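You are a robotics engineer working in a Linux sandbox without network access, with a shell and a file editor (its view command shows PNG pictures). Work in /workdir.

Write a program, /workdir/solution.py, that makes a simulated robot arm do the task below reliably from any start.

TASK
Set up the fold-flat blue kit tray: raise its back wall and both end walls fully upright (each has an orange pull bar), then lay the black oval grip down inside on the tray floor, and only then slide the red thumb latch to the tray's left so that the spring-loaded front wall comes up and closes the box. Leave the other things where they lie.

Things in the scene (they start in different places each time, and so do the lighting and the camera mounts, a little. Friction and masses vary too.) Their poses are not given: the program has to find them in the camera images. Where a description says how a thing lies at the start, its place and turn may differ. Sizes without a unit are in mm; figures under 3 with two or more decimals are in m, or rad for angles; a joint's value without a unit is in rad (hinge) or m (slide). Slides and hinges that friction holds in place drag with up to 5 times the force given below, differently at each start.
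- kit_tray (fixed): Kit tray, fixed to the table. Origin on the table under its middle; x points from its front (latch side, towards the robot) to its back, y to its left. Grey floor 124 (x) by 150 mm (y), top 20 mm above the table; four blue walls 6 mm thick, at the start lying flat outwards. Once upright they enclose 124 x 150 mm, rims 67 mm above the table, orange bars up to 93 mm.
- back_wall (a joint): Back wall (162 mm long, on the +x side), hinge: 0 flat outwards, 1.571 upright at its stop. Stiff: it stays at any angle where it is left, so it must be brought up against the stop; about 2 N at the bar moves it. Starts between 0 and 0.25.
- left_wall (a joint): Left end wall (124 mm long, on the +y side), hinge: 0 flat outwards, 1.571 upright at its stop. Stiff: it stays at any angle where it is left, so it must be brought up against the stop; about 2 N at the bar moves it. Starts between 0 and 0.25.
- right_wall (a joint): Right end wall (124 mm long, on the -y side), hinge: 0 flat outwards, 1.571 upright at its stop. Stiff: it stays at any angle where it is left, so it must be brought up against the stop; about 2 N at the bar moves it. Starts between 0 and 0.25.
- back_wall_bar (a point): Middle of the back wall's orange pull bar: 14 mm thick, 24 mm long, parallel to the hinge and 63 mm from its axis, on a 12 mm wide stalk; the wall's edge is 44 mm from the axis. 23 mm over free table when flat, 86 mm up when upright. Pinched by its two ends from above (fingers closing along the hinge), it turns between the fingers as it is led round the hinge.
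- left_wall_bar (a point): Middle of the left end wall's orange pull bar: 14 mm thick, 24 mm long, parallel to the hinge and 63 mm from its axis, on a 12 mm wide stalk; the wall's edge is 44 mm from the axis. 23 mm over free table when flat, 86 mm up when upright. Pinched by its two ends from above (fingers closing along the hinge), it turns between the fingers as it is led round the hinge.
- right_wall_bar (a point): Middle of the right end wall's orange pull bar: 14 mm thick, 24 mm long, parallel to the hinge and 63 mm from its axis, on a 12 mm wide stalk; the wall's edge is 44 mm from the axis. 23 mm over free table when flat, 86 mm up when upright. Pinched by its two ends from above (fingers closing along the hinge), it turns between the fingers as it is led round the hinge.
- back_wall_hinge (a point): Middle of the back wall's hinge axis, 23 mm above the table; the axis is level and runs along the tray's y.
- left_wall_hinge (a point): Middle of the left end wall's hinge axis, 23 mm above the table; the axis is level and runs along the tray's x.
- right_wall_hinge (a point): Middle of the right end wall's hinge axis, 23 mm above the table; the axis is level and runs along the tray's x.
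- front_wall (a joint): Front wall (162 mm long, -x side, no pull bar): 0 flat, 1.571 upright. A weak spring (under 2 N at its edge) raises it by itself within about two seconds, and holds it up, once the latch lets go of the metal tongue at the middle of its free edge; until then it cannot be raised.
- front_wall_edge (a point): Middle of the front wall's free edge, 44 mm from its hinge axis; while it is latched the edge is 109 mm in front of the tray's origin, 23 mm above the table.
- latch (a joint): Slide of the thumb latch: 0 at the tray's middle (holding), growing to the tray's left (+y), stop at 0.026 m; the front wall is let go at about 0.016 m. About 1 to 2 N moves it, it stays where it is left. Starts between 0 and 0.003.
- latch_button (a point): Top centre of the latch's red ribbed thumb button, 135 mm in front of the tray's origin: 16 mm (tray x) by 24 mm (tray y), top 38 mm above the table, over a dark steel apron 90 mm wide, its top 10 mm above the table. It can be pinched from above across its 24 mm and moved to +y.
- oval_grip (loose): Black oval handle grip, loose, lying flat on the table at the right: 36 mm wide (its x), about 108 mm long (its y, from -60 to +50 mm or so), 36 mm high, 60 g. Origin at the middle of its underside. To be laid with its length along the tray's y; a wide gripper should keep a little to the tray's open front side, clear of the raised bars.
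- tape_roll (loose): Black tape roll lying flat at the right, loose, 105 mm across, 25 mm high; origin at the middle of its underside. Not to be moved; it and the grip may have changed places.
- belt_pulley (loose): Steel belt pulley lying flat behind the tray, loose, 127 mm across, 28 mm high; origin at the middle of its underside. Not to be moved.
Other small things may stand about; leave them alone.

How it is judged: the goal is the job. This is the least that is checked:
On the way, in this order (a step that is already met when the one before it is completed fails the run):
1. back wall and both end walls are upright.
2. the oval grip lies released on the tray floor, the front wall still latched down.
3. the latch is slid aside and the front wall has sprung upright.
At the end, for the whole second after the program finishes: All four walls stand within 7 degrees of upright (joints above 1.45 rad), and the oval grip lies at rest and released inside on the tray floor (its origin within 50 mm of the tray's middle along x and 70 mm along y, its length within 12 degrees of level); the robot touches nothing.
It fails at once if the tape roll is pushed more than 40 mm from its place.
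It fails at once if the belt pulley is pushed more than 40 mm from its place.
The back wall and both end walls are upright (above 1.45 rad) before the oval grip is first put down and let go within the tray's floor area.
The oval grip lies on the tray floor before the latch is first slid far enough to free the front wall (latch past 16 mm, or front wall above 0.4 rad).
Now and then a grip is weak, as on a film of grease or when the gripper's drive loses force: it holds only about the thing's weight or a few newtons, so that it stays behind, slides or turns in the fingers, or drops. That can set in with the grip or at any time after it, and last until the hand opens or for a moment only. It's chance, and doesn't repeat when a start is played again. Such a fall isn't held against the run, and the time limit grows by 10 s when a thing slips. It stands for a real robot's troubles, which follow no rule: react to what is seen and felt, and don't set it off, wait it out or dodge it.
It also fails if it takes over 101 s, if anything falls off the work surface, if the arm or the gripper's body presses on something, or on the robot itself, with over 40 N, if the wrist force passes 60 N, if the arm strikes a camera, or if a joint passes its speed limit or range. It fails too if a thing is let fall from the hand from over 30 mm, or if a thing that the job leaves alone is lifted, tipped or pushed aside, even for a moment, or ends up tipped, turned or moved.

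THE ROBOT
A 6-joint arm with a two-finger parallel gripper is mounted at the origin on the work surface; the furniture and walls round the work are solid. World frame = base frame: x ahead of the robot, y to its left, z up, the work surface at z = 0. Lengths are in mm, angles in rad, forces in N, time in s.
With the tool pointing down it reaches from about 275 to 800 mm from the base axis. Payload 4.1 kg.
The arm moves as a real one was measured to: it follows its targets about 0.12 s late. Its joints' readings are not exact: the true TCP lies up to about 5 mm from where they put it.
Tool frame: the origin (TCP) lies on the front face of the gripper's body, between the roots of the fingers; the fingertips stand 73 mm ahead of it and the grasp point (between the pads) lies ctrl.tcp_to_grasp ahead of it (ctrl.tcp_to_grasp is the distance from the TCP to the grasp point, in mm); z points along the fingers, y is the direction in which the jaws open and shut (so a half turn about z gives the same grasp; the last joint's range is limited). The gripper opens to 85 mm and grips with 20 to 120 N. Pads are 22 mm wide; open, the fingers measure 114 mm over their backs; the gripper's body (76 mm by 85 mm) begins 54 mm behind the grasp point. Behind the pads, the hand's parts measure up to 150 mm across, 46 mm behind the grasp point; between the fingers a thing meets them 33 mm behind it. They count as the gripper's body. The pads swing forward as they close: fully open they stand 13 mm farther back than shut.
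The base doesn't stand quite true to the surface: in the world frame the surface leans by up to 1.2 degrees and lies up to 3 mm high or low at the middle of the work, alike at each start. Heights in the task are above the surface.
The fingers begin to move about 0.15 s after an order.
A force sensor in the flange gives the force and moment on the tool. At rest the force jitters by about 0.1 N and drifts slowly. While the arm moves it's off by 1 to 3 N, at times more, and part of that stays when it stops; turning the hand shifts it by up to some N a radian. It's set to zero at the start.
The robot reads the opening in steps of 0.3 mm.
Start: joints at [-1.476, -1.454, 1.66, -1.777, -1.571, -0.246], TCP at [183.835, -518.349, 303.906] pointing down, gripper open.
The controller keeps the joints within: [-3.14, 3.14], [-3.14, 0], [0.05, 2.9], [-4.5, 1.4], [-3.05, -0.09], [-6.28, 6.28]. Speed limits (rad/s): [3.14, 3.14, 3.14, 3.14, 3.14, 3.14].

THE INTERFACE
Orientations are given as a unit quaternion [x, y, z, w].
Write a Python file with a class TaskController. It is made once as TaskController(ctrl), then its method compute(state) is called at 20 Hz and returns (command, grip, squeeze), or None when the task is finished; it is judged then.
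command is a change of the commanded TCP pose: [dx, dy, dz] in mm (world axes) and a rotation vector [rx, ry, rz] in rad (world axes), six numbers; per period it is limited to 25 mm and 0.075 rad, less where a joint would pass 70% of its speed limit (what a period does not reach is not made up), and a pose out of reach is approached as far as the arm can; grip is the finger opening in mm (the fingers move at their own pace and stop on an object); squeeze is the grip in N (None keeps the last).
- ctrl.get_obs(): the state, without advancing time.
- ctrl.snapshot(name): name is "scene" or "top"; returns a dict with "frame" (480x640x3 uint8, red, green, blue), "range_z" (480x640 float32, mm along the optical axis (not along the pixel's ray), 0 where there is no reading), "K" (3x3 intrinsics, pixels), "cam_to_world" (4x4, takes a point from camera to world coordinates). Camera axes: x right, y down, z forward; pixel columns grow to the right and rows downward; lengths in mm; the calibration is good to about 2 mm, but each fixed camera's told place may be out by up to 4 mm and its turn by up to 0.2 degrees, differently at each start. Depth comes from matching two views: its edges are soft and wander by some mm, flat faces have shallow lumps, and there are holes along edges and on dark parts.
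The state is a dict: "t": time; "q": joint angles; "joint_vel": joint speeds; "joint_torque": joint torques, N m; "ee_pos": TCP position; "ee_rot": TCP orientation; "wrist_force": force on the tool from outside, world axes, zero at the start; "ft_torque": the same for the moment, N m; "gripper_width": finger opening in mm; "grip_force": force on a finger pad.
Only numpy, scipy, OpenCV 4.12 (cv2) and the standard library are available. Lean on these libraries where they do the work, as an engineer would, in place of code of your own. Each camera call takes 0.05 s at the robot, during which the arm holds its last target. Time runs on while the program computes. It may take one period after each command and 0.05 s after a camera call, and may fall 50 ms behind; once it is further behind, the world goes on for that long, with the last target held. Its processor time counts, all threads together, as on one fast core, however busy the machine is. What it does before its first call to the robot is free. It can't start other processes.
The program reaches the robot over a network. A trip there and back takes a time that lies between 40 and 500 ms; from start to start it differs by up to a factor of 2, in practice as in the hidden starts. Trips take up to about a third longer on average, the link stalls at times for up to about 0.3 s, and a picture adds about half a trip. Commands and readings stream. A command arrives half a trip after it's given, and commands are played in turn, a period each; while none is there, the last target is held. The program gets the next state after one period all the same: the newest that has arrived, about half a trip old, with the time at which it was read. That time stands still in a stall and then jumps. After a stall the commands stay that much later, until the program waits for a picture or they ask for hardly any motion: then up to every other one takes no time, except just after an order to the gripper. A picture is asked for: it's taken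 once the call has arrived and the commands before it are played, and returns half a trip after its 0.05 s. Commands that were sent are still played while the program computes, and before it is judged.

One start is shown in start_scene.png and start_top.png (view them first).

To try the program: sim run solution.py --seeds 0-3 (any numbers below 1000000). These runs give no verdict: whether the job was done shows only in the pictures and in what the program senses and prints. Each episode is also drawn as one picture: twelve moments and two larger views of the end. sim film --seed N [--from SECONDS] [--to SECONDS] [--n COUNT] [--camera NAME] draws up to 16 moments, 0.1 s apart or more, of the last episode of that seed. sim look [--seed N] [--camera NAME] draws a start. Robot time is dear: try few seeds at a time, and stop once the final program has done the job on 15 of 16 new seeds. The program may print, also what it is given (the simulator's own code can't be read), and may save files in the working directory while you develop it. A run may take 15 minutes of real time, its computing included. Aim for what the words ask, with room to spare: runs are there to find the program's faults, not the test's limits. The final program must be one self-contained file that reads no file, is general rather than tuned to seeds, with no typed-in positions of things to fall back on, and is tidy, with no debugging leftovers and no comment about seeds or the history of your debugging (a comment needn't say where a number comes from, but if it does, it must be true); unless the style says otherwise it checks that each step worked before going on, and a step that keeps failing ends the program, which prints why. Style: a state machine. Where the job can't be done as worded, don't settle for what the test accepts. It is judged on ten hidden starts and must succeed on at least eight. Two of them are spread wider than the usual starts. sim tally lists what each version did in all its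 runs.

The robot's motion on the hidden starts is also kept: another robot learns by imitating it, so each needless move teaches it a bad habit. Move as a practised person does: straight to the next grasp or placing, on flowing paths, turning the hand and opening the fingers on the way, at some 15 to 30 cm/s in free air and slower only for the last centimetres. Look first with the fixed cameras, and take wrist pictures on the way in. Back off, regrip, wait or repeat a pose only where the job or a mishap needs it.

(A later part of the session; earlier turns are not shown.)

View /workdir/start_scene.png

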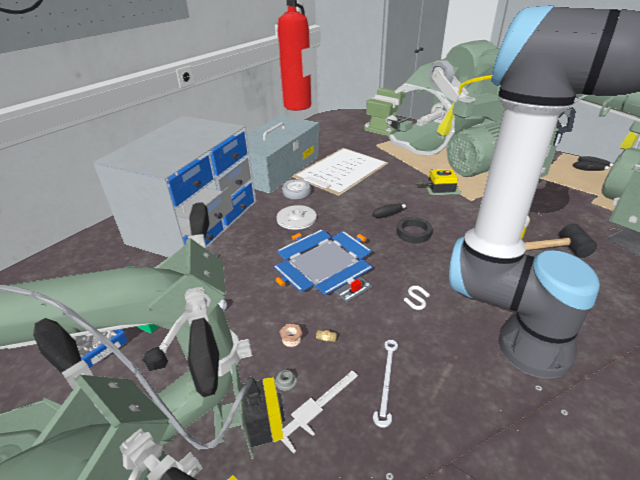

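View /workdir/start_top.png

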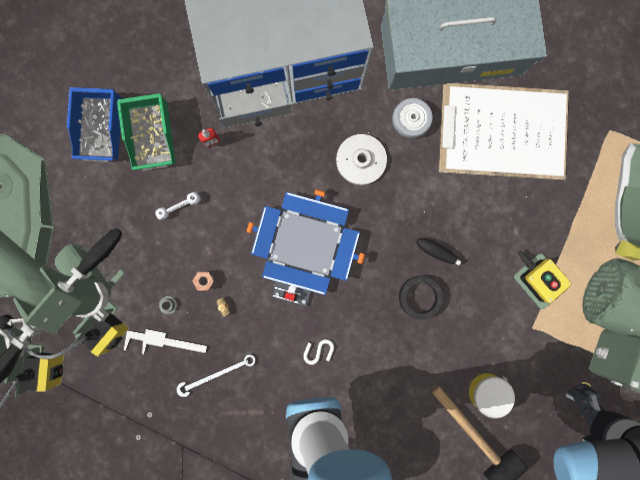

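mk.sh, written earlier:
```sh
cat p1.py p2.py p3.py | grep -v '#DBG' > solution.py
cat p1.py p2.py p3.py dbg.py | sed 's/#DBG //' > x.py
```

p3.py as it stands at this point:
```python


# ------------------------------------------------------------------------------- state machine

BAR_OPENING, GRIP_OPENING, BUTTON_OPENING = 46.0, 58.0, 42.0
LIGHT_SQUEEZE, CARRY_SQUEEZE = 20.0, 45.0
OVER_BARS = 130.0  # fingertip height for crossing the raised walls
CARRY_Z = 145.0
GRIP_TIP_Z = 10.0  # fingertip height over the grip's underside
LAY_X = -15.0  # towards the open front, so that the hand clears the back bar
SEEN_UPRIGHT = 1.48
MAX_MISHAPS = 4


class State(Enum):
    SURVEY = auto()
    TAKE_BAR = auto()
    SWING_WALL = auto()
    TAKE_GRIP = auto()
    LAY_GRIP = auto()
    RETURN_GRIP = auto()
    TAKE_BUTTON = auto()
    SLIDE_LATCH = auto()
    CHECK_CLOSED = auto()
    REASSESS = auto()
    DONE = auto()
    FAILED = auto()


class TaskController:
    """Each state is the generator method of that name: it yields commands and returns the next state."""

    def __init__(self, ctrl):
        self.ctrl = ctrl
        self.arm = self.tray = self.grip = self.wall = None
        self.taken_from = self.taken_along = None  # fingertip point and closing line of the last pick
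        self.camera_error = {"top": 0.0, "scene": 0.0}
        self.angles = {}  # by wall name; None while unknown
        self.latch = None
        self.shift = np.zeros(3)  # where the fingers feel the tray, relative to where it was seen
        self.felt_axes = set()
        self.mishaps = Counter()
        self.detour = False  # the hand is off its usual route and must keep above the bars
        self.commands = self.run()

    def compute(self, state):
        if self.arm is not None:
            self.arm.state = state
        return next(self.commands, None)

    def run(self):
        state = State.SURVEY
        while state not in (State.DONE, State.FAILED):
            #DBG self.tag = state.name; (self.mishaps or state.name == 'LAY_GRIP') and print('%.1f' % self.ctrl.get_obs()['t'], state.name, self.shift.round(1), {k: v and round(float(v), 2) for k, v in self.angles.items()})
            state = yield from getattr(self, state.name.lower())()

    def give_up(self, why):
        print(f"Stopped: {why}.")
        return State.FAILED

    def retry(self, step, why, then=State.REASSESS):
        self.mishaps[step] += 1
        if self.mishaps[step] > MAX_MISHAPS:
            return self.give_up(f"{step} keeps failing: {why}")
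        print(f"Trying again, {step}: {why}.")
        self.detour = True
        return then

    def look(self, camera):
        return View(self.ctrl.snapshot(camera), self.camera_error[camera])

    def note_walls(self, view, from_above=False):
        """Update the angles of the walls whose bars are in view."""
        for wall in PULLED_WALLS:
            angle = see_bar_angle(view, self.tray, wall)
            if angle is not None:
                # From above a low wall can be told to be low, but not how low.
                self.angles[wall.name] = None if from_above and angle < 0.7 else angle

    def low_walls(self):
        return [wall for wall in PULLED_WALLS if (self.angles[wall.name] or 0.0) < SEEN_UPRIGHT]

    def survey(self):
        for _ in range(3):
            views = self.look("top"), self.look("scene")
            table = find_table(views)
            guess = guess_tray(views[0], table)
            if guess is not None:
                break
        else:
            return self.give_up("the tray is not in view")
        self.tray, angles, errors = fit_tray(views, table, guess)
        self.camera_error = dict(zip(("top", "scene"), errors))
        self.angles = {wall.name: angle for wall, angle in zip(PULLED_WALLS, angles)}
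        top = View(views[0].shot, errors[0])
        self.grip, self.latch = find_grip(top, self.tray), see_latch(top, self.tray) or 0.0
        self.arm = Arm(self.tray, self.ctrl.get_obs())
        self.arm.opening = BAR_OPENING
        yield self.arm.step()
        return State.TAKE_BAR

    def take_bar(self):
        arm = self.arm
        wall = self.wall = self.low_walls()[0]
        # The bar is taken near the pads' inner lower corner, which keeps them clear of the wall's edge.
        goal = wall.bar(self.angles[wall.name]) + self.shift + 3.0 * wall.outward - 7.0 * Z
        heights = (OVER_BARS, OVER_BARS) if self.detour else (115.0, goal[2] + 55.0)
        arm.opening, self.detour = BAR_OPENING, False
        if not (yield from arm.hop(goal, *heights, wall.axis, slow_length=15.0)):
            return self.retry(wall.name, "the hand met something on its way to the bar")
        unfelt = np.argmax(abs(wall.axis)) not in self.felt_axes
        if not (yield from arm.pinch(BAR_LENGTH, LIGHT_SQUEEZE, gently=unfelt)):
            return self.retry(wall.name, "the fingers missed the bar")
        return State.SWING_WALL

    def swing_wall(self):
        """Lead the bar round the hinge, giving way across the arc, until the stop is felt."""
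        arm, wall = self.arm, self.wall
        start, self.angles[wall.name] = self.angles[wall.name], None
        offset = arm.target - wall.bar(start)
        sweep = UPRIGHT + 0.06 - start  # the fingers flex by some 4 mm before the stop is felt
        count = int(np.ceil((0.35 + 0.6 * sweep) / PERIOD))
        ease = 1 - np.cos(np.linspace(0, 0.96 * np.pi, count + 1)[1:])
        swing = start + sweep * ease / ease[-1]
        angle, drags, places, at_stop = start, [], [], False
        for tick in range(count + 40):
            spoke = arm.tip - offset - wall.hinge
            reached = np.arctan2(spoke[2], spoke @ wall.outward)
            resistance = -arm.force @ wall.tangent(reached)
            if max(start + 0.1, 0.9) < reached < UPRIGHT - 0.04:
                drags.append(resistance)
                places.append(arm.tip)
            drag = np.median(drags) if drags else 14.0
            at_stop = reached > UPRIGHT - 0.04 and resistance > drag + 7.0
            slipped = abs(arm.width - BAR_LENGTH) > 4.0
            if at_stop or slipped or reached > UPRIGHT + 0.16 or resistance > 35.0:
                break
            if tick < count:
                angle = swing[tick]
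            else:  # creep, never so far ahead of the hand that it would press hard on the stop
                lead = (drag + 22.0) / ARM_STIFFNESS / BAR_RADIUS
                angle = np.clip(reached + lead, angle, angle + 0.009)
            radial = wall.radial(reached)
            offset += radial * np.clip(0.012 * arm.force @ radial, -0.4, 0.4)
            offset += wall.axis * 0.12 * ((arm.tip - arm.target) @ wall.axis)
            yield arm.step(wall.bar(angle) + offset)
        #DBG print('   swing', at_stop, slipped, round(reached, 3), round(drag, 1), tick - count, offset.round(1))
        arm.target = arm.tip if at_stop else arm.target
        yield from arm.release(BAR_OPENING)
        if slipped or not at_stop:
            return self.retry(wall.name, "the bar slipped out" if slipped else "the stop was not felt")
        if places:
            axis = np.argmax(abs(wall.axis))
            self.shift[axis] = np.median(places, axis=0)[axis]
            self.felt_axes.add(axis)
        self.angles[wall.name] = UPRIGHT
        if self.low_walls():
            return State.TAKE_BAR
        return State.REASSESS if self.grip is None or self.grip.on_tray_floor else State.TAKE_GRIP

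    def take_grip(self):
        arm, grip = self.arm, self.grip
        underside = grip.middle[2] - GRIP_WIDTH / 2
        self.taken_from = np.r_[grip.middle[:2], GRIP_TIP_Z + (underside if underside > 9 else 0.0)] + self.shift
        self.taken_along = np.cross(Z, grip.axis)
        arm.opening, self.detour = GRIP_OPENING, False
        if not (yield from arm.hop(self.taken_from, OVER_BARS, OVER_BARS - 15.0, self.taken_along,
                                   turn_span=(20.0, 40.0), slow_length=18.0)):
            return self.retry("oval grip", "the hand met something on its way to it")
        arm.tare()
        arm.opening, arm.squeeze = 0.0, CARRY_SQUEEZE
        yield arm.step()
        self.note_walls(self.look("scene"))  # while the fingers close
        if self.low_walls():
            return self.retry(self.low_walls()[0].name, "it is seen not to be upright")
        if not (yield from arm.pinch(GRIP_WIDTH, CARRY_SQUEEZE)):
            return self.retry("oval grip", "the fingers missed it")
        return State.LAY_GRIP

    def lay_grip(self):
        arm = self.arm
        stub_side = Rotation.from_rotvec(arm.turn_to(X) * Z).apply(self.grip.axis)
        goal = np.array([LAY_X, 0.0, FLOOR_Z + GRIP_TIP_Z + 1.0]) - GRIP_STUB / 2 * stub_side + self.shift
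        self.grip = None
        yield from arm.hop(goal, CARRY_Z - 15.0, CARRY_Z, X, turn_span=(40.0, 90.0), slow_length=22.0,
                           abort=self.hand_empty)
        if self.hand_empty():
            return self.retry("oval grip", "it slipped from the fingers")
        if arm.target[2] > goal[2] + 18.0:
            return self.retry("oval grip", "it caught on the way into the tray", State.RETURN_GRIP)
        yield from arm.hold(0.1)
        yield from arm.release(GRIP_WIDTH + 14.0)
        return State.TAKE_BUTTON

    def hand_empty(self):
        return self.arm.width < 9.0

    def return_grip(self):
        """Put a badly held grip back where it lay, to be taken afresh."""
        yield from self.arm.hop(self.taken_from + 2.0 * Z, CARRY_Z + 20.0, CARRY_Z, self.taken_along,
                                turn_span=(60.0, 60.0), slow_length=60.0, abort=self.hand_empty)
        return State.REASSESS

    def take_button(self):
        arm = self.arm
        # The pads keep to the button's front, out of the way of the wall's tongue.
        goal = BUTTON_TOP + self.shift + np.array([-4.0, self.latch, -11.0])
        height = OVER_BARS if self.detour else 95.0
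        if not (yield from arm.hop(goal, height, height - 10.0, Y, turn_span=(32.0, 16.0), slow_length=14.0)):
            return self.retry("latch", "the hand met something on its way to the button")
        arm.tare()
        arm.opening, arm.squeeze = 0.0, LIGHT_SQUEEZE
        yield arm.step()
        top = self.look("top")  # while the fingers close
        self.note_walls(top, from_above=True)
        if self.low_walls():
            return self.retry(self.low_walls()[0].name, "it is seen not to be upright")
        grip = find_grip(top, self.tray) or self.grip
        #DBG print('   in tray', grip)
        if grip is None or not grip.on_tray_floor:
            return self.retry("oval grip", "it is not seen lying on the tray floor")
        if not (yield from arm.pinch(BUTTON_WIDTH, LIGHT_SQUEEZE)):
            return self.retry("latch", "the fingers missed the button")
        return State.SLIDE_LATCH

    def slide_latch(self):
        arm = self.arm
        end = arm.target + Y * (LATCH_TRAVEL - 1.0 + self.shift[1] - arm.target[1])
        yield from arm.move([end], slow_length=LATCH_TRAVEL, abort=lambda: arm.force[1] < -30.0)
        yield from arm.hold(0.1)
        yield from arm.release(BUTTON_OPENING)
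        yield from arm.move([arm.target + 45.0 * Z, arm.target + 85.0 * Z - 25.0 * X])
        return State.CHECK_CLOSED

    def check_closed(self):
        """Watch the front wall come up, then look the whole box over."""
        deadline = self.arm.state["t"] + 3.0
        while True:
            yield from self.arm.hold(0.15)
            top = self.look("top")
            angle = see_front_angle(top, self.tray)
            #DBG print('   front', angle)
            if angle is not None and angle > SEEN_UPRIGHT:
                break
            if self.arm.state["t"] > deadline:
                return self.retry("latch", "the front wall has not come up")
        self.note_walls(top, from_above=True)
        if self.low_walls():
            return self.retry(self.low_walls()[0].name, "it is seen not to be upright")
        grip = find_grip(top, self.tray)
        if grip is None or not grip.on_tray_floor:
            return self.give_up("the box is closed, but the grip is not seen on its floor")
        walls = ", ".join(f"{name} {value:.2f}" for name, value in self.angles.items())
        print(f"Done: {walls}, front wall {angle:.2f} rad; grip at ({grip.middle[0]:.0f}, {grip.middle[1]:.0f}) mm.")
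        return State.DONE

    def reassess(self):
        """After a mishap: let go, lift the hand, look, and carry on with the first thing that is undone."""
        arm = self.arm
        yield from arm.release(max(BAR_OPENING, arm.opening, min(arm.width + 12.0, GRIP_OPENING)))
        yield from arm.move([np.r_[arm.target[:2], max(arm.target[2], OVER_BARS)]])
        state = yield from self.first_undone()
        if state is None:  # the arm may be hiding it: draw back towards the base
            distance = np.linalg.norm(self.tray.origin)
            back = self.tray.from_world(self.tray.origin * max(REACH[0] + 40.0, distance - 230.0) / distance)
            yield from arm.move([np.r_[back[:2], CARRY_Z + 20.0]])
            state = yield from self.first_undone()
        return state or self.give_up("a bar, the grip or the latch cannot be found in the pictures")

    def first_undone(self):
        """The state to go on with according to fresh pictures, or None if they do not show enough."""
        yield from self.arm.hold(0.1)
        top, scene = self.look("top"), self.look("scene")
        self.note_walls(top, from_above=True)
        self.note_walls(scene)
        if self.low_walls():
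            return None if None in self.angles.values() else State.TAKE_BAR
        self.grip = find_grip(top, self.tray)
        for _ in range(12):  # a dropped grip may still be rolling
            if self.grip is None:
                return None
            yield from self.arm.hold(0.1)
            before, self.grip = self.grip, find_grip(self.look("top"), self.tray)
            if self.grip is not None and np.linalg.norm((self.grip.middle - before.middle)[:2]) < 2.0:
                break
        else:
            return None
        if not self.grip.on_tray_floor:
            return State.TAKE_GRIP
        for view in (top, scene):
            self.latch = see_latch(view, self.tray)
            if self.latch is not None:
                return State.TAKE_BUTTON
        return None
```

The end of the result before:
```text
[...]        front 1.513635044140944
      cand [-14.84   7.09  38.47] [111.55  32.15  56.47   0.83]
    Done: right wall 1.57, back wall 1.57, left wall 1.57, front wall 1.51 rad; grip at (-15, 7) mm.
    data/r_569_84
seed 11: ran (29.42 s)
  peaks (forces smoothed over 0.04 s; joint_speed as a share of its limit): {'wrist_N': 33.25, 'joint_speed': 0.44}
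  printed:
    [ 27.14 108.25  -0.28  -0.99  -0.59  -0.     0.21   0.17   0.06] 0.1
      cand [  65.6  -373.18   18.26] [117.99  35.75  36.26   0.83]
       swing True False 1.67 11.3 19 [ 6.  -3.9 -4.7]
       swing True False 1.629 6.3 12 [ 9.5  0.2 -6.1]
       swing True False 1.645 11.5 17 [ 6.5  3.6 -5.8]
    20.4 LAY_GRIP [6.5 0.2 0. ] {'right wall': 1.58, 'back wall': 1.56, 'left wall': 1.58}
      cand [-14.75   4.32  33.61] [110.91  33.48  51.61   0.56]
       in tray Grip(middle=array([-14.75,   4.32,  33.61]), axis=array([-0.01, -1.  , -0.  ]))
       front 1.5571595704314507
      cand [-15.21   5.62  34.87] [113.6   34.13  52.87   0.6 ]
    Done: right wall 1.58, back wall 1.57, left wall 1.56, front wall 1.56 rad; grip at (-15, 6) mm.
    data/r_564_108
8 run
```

```bash
cd /workdir; python3 - <<'E'
s=open('p3.py').read()
s=s.replace("self.shift + 3.0 * wall.outward - 7.0 * Z","self.shift + margin * wall.outward - 7.0 * Z").replace("        goal = wall.bar(self.angles","        margin = 3.0 if self.felt_axes else 4.0\n        goal = wall.bar(self.angles")
open('p3.py','w').write(s)
E
cat > med.py <<'E'
    def meddle(s,r,st):
        if not hasattr(s,'n'):
            s.n=Counter(); g=np.random.default_rng(int(s.tray.origin[0]*1000)); s.at={'SWING_WALL':int(g.integers(0,3))*42+int(g.integers(3,24))}
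            s.dist={4:400,61:250,148:190,142:130,35:80,101:30}.get(int(s.tray.origin[1]),g.uniform(0,300)); print(s.at,s.dist)
        s.n[s.tag]+=1
        if s.tag=='LAY_GRIP' and s.tag not in s.at and s.n[s.tag]>6 and np.hypot(*(s.arm.target[:2]-[-15,0]))<s.dist: s.at[s.tag]=s.n[s.tag]
        k=s.at.get(s.tag)
        if k and k<=s.n[s.tag]<k+5: return r[0],(30 if s.tag=='SWING_WALL' else 42),r[2]
        return r
E
sh mk.sh; cat x.py med.py > y.py; sim run y.py --seeds 0-5 | cut -c1-170
```

```text
seed 0: ran (37.04 s)
  peaks (forces smoothed over 0.04 s; joint_speed as a share of its limit): {'wrist_N': 23.68, 'joint_speed': 0.43}
  printed:
    [49.08  4.37 -0.29  4.47  0.16 -0.    0.23  0.1   0.26] 0.1
      cand [ 129.6  -274.86   16.85] [109.27  36.33  34.85   0.17]
    {'SWING_WALL': 14} 400
       swing False True 1.174 5.9 -5 [ 3.1 -4.  -7. ]
    Trying again, right wall: the bar slipped out.
    5.2 REASSESS [0. 0. 0.] {'right wall': None, 'back wall': 0.1, 'left wall': 0.26}
    6.2 TAKE_BAR [0. 0. 0.] {'right wall': 1.01, 'back wall': 0.09, 'left wall': 0.26}
    8.1 SWING_WALL [0. 0. 0.] {'right wall': 1.01, 'back wall': 0.09, 'left wall': 0.26}
       swing True False 1.594 12.2 4 [ 3.1 -4.1 -6.7]
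    9.3 TAKE_BAR [3.1 0.  0. ] {'right wall': 1.57, 'back wall': 0.09, 'left wall': 0.26}
    12.2 SWING_WALL [3.1 0.  0. ] {'right wall': 1.57, 'back wall': 0.09, 'left wall': 0.26}
       swing True False 1.611 6.2 6 [ 6.4 -1.1 -7. ]
    14.1 TAKE_BAR [ 3.1 -1.1  0. ] {'right wall': 1.57, 'back wall': 1.57, 'left wall': 0.26}
    16.5 SWING_WALL [ 3.1 -1.1  0. ] {'right wall': 1.57, 'back wall': 1.57, 'left wall': 0.26}
       swing True False 1.624 7.9 10 [ 3.4  2.1 -6.1]
    18.4 TAKE_GRIP [ 3.4 -1.1  0. ] {'right wall': 1.57, 'back wall': 1.57, 'left wall': 1.57}
    21.4 LAY_GRIP [ 3.4 -1.1  0. ] {'right wall': 1.58, 'back wall': 1.57, 'left wall': 1.57}
    Trying again, oval grip: it slipped from the fingers.
    22.4 REASSESS [ 3.4 -1.1  0. ] {'right wall': 1.58, 'back wall': 1.57, 'left wall': 1.57}
      cand [ 128.73 -276.85   16.6 ] [110.25  35.9   34.6    0.23]
      cand [-414.17 -593.29   40.54] [94.39 43.43 58.54  2.93]
      cand [ 129.7  -278.13   16.04] [110.33  35.39  34.04   0.3 ]
    25.3 TAKE_GRIP [ 3.4 -1.1  0. ] {'right wall': 1.58, 'back wall': 1.57, 'left wall': 1.57}
    28.3 LAY_GRIP [ 3.4 -1.1  0. ] {'right wall': 1.58, 'back wall': 1.57, 'left wall': 1.57}
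    31.3 TAKE_BUTTON [ 3.4 -1.1  0. ] {'right wall': 1.58, 'back wall': 1.57, 'left wall': 1.57}
      cand [-15.43  -4.57  38.18] [111.57  33.43  56.18   0.59]
       in tray Grip(middle=array([-15.43,  -4.57,  38.18]), axis=array([-0.03,  1.  ,  0.  ]))
    33.9 SLIDE_LATCH [ 3.4 -1.1  0. ] {'right wall': 1.57, 'back wall': 1.57, 'left wall': 1.57}
    35.4 CHECK_CLOSED [ 3.4 -1.1  0. ] {'right wall': 1.57, 'back wall': 1.57, 'left wall': 1.57}
       front 1.5171105130345395
      cand [-15.38  -4.92  38.1 ] [112.88  33.26  56.1    0.68]
    Done: right wall 1.57, back wall 1.57, left wall 1.57, front wall 1.52 rad; grip at (-15, -5) mm.
    data/r_586_4
seed 1: ran (36.66 s, 0.07 s of it while the program computed)
  peaks (forces smoothed over 0.04 s; joint_speed as a share of its limit): {'wrist_N': 27.26, 'joint_speed': 0.47}
  printed:
    [51.58 61.63  0.27 -1.53  0.66 -0.    0.1   0.2   0.14] 0.08
      cand [-165.05 -322.34   15.57] [108.29  36.58  33.57   0.27]
    {'SWING_WALL': 46} 250
       swing True False 1.636 4.9 12 [ 0.8 -4.7 -5.5]
       swing False True 0.271 14.0 -17 [ 3.9 -6.5 -7. ]
    Trying again, back wall: the bar slipped out.
    10.5 REASSESS [0.8 0.  0. ] {'right wall': 1.57, 'back wall': None, 'left wall': 0.14}
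    11.8 TAKE_BAR [0.8 0.  0. ] {'right wall': 1.56, 'back wall': 0.2, 'left wall': 0.14}
    13.7 SWING_WALL [0.8 0.  0. ] {'right wall': 1.56, 'back wall': 0.2, 'left wall': 0.14}
       swing True False 1.644 9.7 14 [ 4.5 -6.4 -5.8]
    16.0 TAKE_BAR [ 0.8 -6.4  0. ] {'right wall': 1.56, 'back wall': 1.57, 'left wall': 0.14}
    18.4 SWING_WALL [ 0.8 -6.4  0. ] {'right wall': 1.56, 'back wall': 1.57, 'left wall': 0.14}
       swing True False 1.636 11.5 14 [ 1.4 -3.2 -5.7]
    20.7 TAKE_GRIP [ 1.4 -6.4  0. ] {'right wall': 1.56, 'back wall': 1.57, 'left wall': 1.57}
    23.8 LAY_GRIP [ 1.4 -6.4  0. ] {'right wall': 1.56, 'back wall': 1.57, 'left wall': 1.58}
    Trying again, oval grip: it slipped from the fingers.
    25.5 REASSESS [ 1.4 -6.4  0. ] {'right wall': 1.56, 'back wall': 1.57, 'left wall': 1.58}
      cand [ -46.23 -192.92   16.23] [112.79  36.11  34.23   0.44]
      cand [ -46.38 -193.31   17.23] [110.58  36.25  35.23   0.23]
    26.7 TAKE_GRIP [ 1.4 -6.4  0. ] {'right wall': 1.56, 'back wall': 1.57, 'left wall': 1.58}
    28.6 LAY_GRIP [ 1.4 -6.4  0. ] {'right wall': 1.56, 'back wall': 1.57, 'left wall': 1.58}
    30.9 TAKE_BUTTON [ 1.4 -6.4  0. ] {'right wall': 1.56, 'back wall': 1.57, 'left wall': 1.58}
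      cand [-15.22  -6.55  37.47] [110.91  34.53  55.47   0.38]
       in tray Grip(middle=array([-15.22,  -6.55,  37.47]), axis=array([0.01, 1.  , 0.  ]))
    33.4 SLIDE_LATCH [ 1.4 -6.4  0. ] {'right wall': 1.57, 'back wall': 1.56, 'left wall': 1.57}
    34.9 CHECK_CLOSED [ 1.4 -6.4  0. ] {'right wall': 1.57, 'back wall': 1.56, 'left wall': 1.57}
       front 1.5601307406940004
      cand [-15.31  -6.58  38.81] [107.99  34.74  56.81   0.25]
    Done: right wall 1.57, back wall 1.56, left wall 1.57, front wall 1.56 rad; grip at (-15, -7) mm.
    data/r_589_61
seed 2: stopped at 29.74 s: the force at the wrist passed 60 N (29.74 s)
  peaks (forces smoothed over 0.04 s; joint_speed as a share of its limit): {'wrist_N': 61.93, 'joint_speed': 0.41}
  printed:
    [  9.1  148.4   -0.24   3.9   -3.07  -0.     0.17   0.26   0.13] 0.09
      cand [ 163.44 -364.12   15.11] [113.61  39.45  33.11   0.88]
    {'SWING_WALL': 101} 190
       swing True False 1.643 10.2 11 [ 3.  -4.2 -5.9]
       swing True False 1.639 6.3 11 [ 6.7 -5.3 -5.5]
       swing False True 1.468 7.7 -1 [ 3.6 -2.  -6.6]
    Trying again, left wall: the bar slipped out.
    15.2 REASSESS [ 3.  -5.4  0. ] {'right wall': 1.57, 'back wall': 1.57, 'left wall': None}
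    16.2 TAKE_BAR [ 3.  -5.4  0. ] {'right wall': 1.58, 'back wall': 1.57, 'left wall': 1.35}
    17.4 SWING_WALL [ 3.  -5.4  0. ] {'right wall': 1.58, 'back wall': 1.57, 'left wall': 1.35}
       swing True False 1.596 6.9 3 [ 3.3 -2.4 -7.1]
    18.4 TAKE_GRIP [ 3.3 -5.4  0. ] {'right wall': 1.58, 'back wall': 1.57, 'left wall': 1.57}
    21.8 LAY_GRIP [ 3.3 -5.4  0. ] {'right wall': 1.59, 'back wall': 1.56, 'left wall': 1.57}
    Trying again, oval grip: it slipped from the fingers.
    23.9 REASSESS [ 3.3 -5.4  0. ] {'right wall': 1.59, 'back wall': 1.56, 'left wall': 1.57}
      cand [  46.2  -125.42   14.94] [106.16  41.52  32.94   1.11]
      cand [  49.6  -123.8    14.45] [103.39  38.5   32.45   0.63]
      cand [  47.12 -122.61   15.56] [104.79  39.16  33.56   0.69]
      cand [  58.38 -121.14   15.16] [81.94 37.7  33.16  2.2 ]
      cand [  47.27 -123.21   14.57] [110.97  41.65  32.57   1.16]
      cand [  49.67 -124.53   14.82] [113.3   37.54  32.82   0.54]
      cand [  50.   -124.02   15.08] [111.66  38.38  33.08   0.56]
    27.9 TAKE_GRIP [ 3.3 -5.4  0. ] {'right wall': 1.58, 'back wall': 1.57, 'left wall': 1.57}
seed 3: ran (37.52 s, 0.06 s of it while the program computed)
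  peaks (forces smoothed over 0.04 s; joint_speed as a share of its limit): {'wrist_N': 25.65, 'joint_speed': 0.48}
  printed:
    [ 36.9  142.68   0.05  -1.33  -1.78   0.     0.21   0.17   0.13] 0.13
      cand [ -12.49 -384.89   14.54] [112.99  37.81  32.54   0.65]
    {'SWING_WALL': 19} 130
       swing False True 1.492 7.2 0 [ 0.1 -4.5 -6.2]
    Trying again, right wall: the bar slipped out.
    6.0 REASSESS [0. 0. 0.] {'right wall': None, 'back wall': 0.17, 'left wall': 0.13}
    7.1 TAKE_BAR [0. 0. 0.] {'right wall': 1.36, 'back wall': 0.18, 'left wall': 0.13}
    8.9 SWING_WALL [0. 0. 0.] {'right wall': 1.36, 'back wall': 0.18, 'left wall': 0.13}
       swing True False 1.579 6.0 4 [ 0.1 -4.  -7. ]
    10.0 TAKE_BAR [0.1 0.  0. ] {'right wall': 1.57, 'back wall': 0.18, 'left wall': 0.13}
    12.9 SWING_WALL [0.1 0.  0. ] {'right wall': 1.57, 'back wall': 0.18, 'left wall': 0.13}
       swing True False 1.65 8.2 16 [ 3.7 -0.1 -5.6]
    15.3 TAKE_BAR [ 0.1 -0.1  0. ] {'right wall': 1.57, 'back wall': 1.57, 'left wall': 0.13}
    17.7 SWING_WALL [ 0.1 -0.1  0. ] {'right wall': 1.57, 'back wall': 1.57, 'left wall': 0.13}
       swing True False 1.651 11.5 17 [ 1.   3.2 -5.4]
    20.2 TAKE_GRIP [ 1.1 -0.1  0. ] {'right wall': 1.57, 'back wall': 1.57, 'left wall': 1.57}
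    23.4 LAY_GRIP [ 1.1 -0.1  0. ] {'right wall': 1.56, 'back wall': 1.57, 'left wall': 1.58}
    Trying again, oval grip: it slipped from the fingers.
    25.6 REASSESS [ 1.1 -0.1  0. ] {'right wall': 1.56, 'back wall': 1.57, 'left wall': 1.58}
      cand [ -55.37 -199.14   16.8 ] [113.66  40.82  34.8    1.08]
      cand [ -55.37 -198.83   16.88] [115.98  40.33  34.88   1.1 ]
    27.4 TAKE_GRIP [ 1.1 -0.1  0. ] {'right wall': 1.58, 'back wall': 1.57, 'left wall': 1.58}
    29.4 LAY_GRIP [ 1.1 -0.1  0. ] {'right wall': 1.56, 'back wall': 1.57, 'left wall': 1.58}
    31.8 TAKE_BUTTON [ 1.1 -0.1  0. ] {'right wall': 1.56, 'back wall': 1.57, 'left wall': 1.58}
      cand [-14.64   1.23  36.81] [108.93  32.52  54.81   0.7 ]
       in tray Grip(middle=array([-14.64,   1.23,  36.81]), axis=array([-0.07, -1.  , -0.  ]))
    34.3 SLIDE_LATCH [ 1.1 -0.1  0. ] {'right wall': 1.58, 'back wall': 1.56, 'left wall': 1.57}
    35.8 CHECK_CLOSED [ 1.1 -0.1  0. ] {'right wall': 1.58, 'back wall': 1.56, 'left wall': 1.57}
       front 1.5571048846233102
      cand [-14.5    0.45  36.21] [109.6   32.09  54.21   0.79]
    Done: right wall 1.58, back wall 1.56, left wall 1.57, front wall 1.56 rad; grip at (-14, 0) mm.
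    data/r_574_142
seed 4: stopped at 25.80 s: the force at the wrist passed 60 N (25.8 s)
  peaks (forces smoothed over 0.04 s; joint_speed as a share of its limit): {'wrist_N': 70.15, 'joint_speed': 0.39}
  printed:
    [ 9.35 35.03 -0.25 -2.26  0.81 -0.    0.25  0.15  0.11] 0.08
      cand [ 168.6  -342.99   15.16] [111.3   36.84  33.16   0.43]
    {'SWING_WALL': 10} 80
       swing False True 0.83 14.0 -6 [ 3.5 -4.3 -6.9]
    Trying again, right wall: the bar slipped out.
    5.8 REASSESS [0. 0. 0.] {'right wall': None, 'back wall': 0.15, 'left wall': 0.11}
    7.0 TAKE_BAR [0. 0. 0.] {'right wall': 0.7, 'back wall': 0.16, 'left wall': 0.11}
    8.9 SWING_WALL [0. 0. 0.] {'right wall': 0.7, 'back wall': 0.16, 'left wall': 0.11}
       swing True False 1.629 9.9 10 [ 3.6 -4.5 -5.7]
    10.7 TAKE_BAR [3.6 0.  0. ] {'right wall': 1.57, 'back wall': 0.16, 'left wall': 0.11}
    13.6 SWING_WALL [3.6 0.  0. ] {'right wall': 1.57, 'back wall': 0.16, 'left wall': 0.11}
       swing True False 1.636 5.7 12 [ 7.3 -1.3 -5.6]
    15.8 TAKE_BAR [ 3.6 -1.4  0. ] {'right wall': 1.57, 'back wall': 1.57, 'left wall': 0.11}
    18.2 SWING_WALL [ 3.6 -1.4  0. ] {'right wall': 1.57, 'back wall': 1.57, 'left wall': 0.11}
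       swing True False 1.603 7.0 5 [ 3.9  1.4 -7.1]
    20.1 TAKE_GRIP [ 3.9 -1.4  0. ] {'right wall': 1.57, 'back wall': 1.57, 'left wall': 1.57}
    23.3 LAY_GRIP [ 3.9 -1.4  0. ] {'right wall': 1.58, 'back wall': 1.56, 'left wall': 1.57}
    Trying again, oval grip: it slipped from the fingers.
    25.7 REASSESS [ 3.9 -1.4  0. ] {'right wall': 1.58, 'back wall': 1.56, 'left wall': 1.57}
seed 5: stopped at 25.72 s: the force at the wrist passed 60 N (25.72 s)
  peaks (forces smoothed over 0.04 s; joint_speed as a share of its limit): {'wrist_N': 69.4, 'joint_speed': 0.48}
  printed:
    [ 41.98 101.8   -0.13  -3.13   0.52  -0.     0.24   0.23   0.05] 0.12
      cand [-103.85 -472.4    15.15] [116.13  37.81  33.15   0.82]
    {'SWING_WALL': 56} 30
       swing True False 1.651 9.8 15 [-0.9 -4.5 -5.3]
       swing False True 1.006 -1.0 -7 [ 2.4 -1.4 -6.9]
    Trying again, back wall: the bar slipped out.
    10.5 REASSESS [-1.  0.  0.] {'right wall': 1.57, 'back wall': None, 'left wall': 0.05}
    11.6 TAKE_BAR [-1.  0.  0.] {'right wall': 1.57, 'back wall': 0.82, 'left wall': 0.05}
    13.4 SWING_WALL [-1.  0.  0.] {'right wall': 1.57, 'back wall': 0.82, 'left wall': 0.05}
       swing True False 1.594 10.9 3 [ 1.9 -1.4 -7.6]
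    14.7 TAKE_BAR [-1.  -1.4  0. ] {'right wall': 1.57, 'back wall': 1.57, 'left wall': 0.05}
    17.2 SWING_WALL [-1.  -1.4  0. ] {'right wall': 1.57, 'back wall': 1.57, 'left wall': 0.05}
       swing True False 1.62 7.3 11 [-0.7  1.5 -6.4]
    19.3 TAKE_GRIP [-0.7 -1.4  0. ] {'right wall': 1.57, 'back wall': 1.57, 'left wall': 1.57}
    22.9 LAY_GRIP [-0.7 -1.4  0. ] {'right wall': 1.57, 'back wall': 1.57, 'left wall': 1.57}
seed 0 drawn, picture: /workdir/pics/film_29_0.png
seed 1 drawn, picture: /workdir/pics/film_29_1.png
seed 2 drawn, picture: /workdir/pics/film_29_2.png
seed 3 drawn, picture: /workdir/pics/film_29_3.png
seed 4 drawn, picture: /workdir/pics/film_29_4.png
seed 5 drawn, picture: /workdir/pics/film_29_5.png
6 run
```

View /workdir/pics/film_29_2.png

```bash
cd /workdir; sim film --seed 4 --from 25 --to 25.8 --n 8;  sim film --seed 5 --from 25 --to 25.7 --n 8
```

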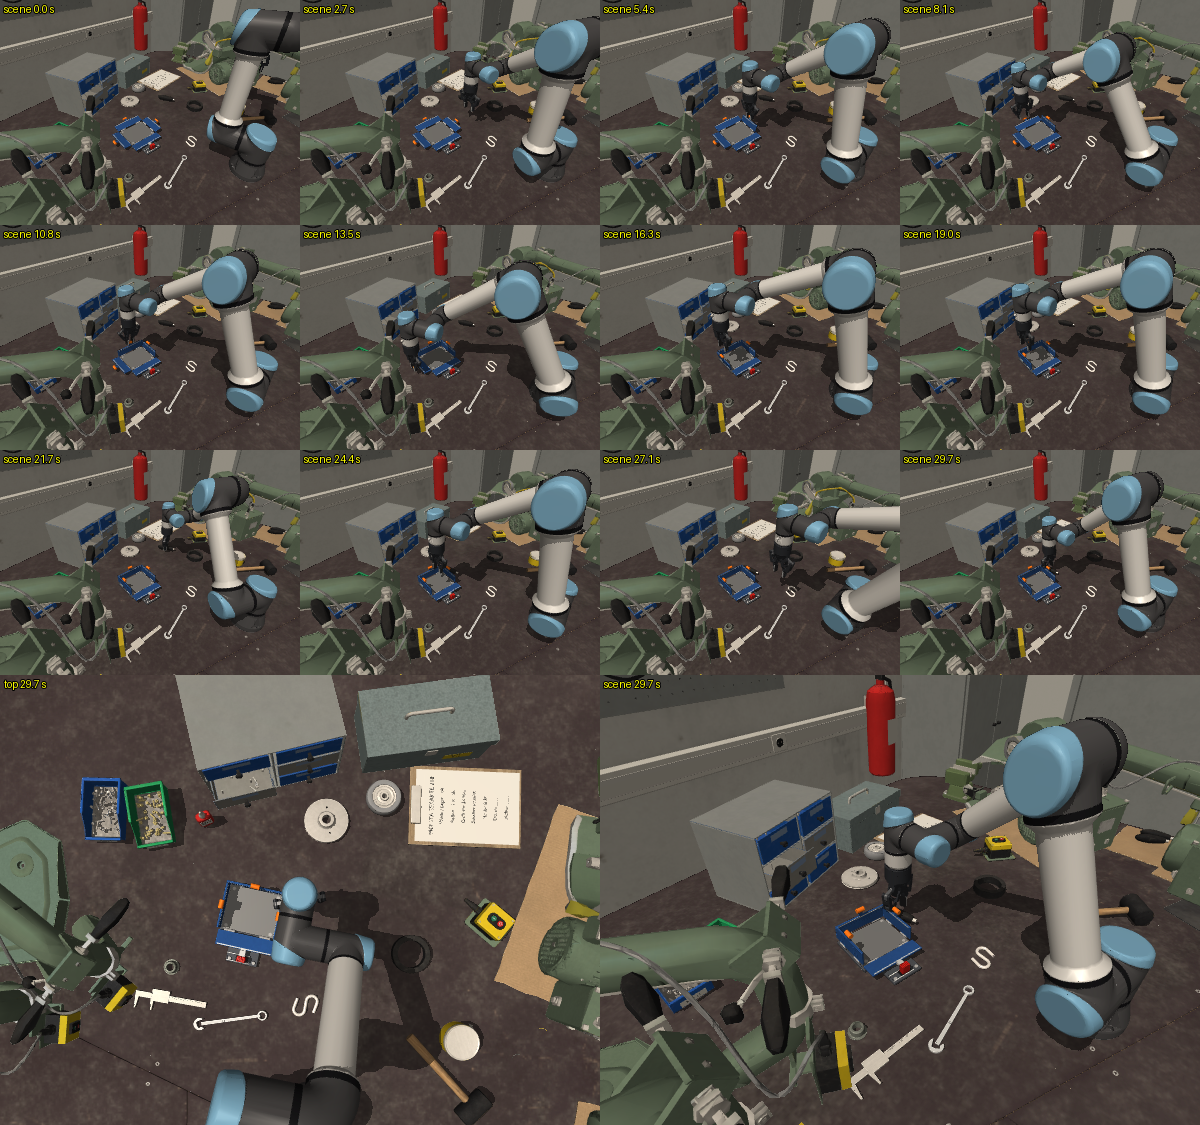

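```text
picture: /workdir/pics/part_0_4.png
picture: /workdir/pics/part_1_5.png
```

View /workdir/pics/part_0_4.png

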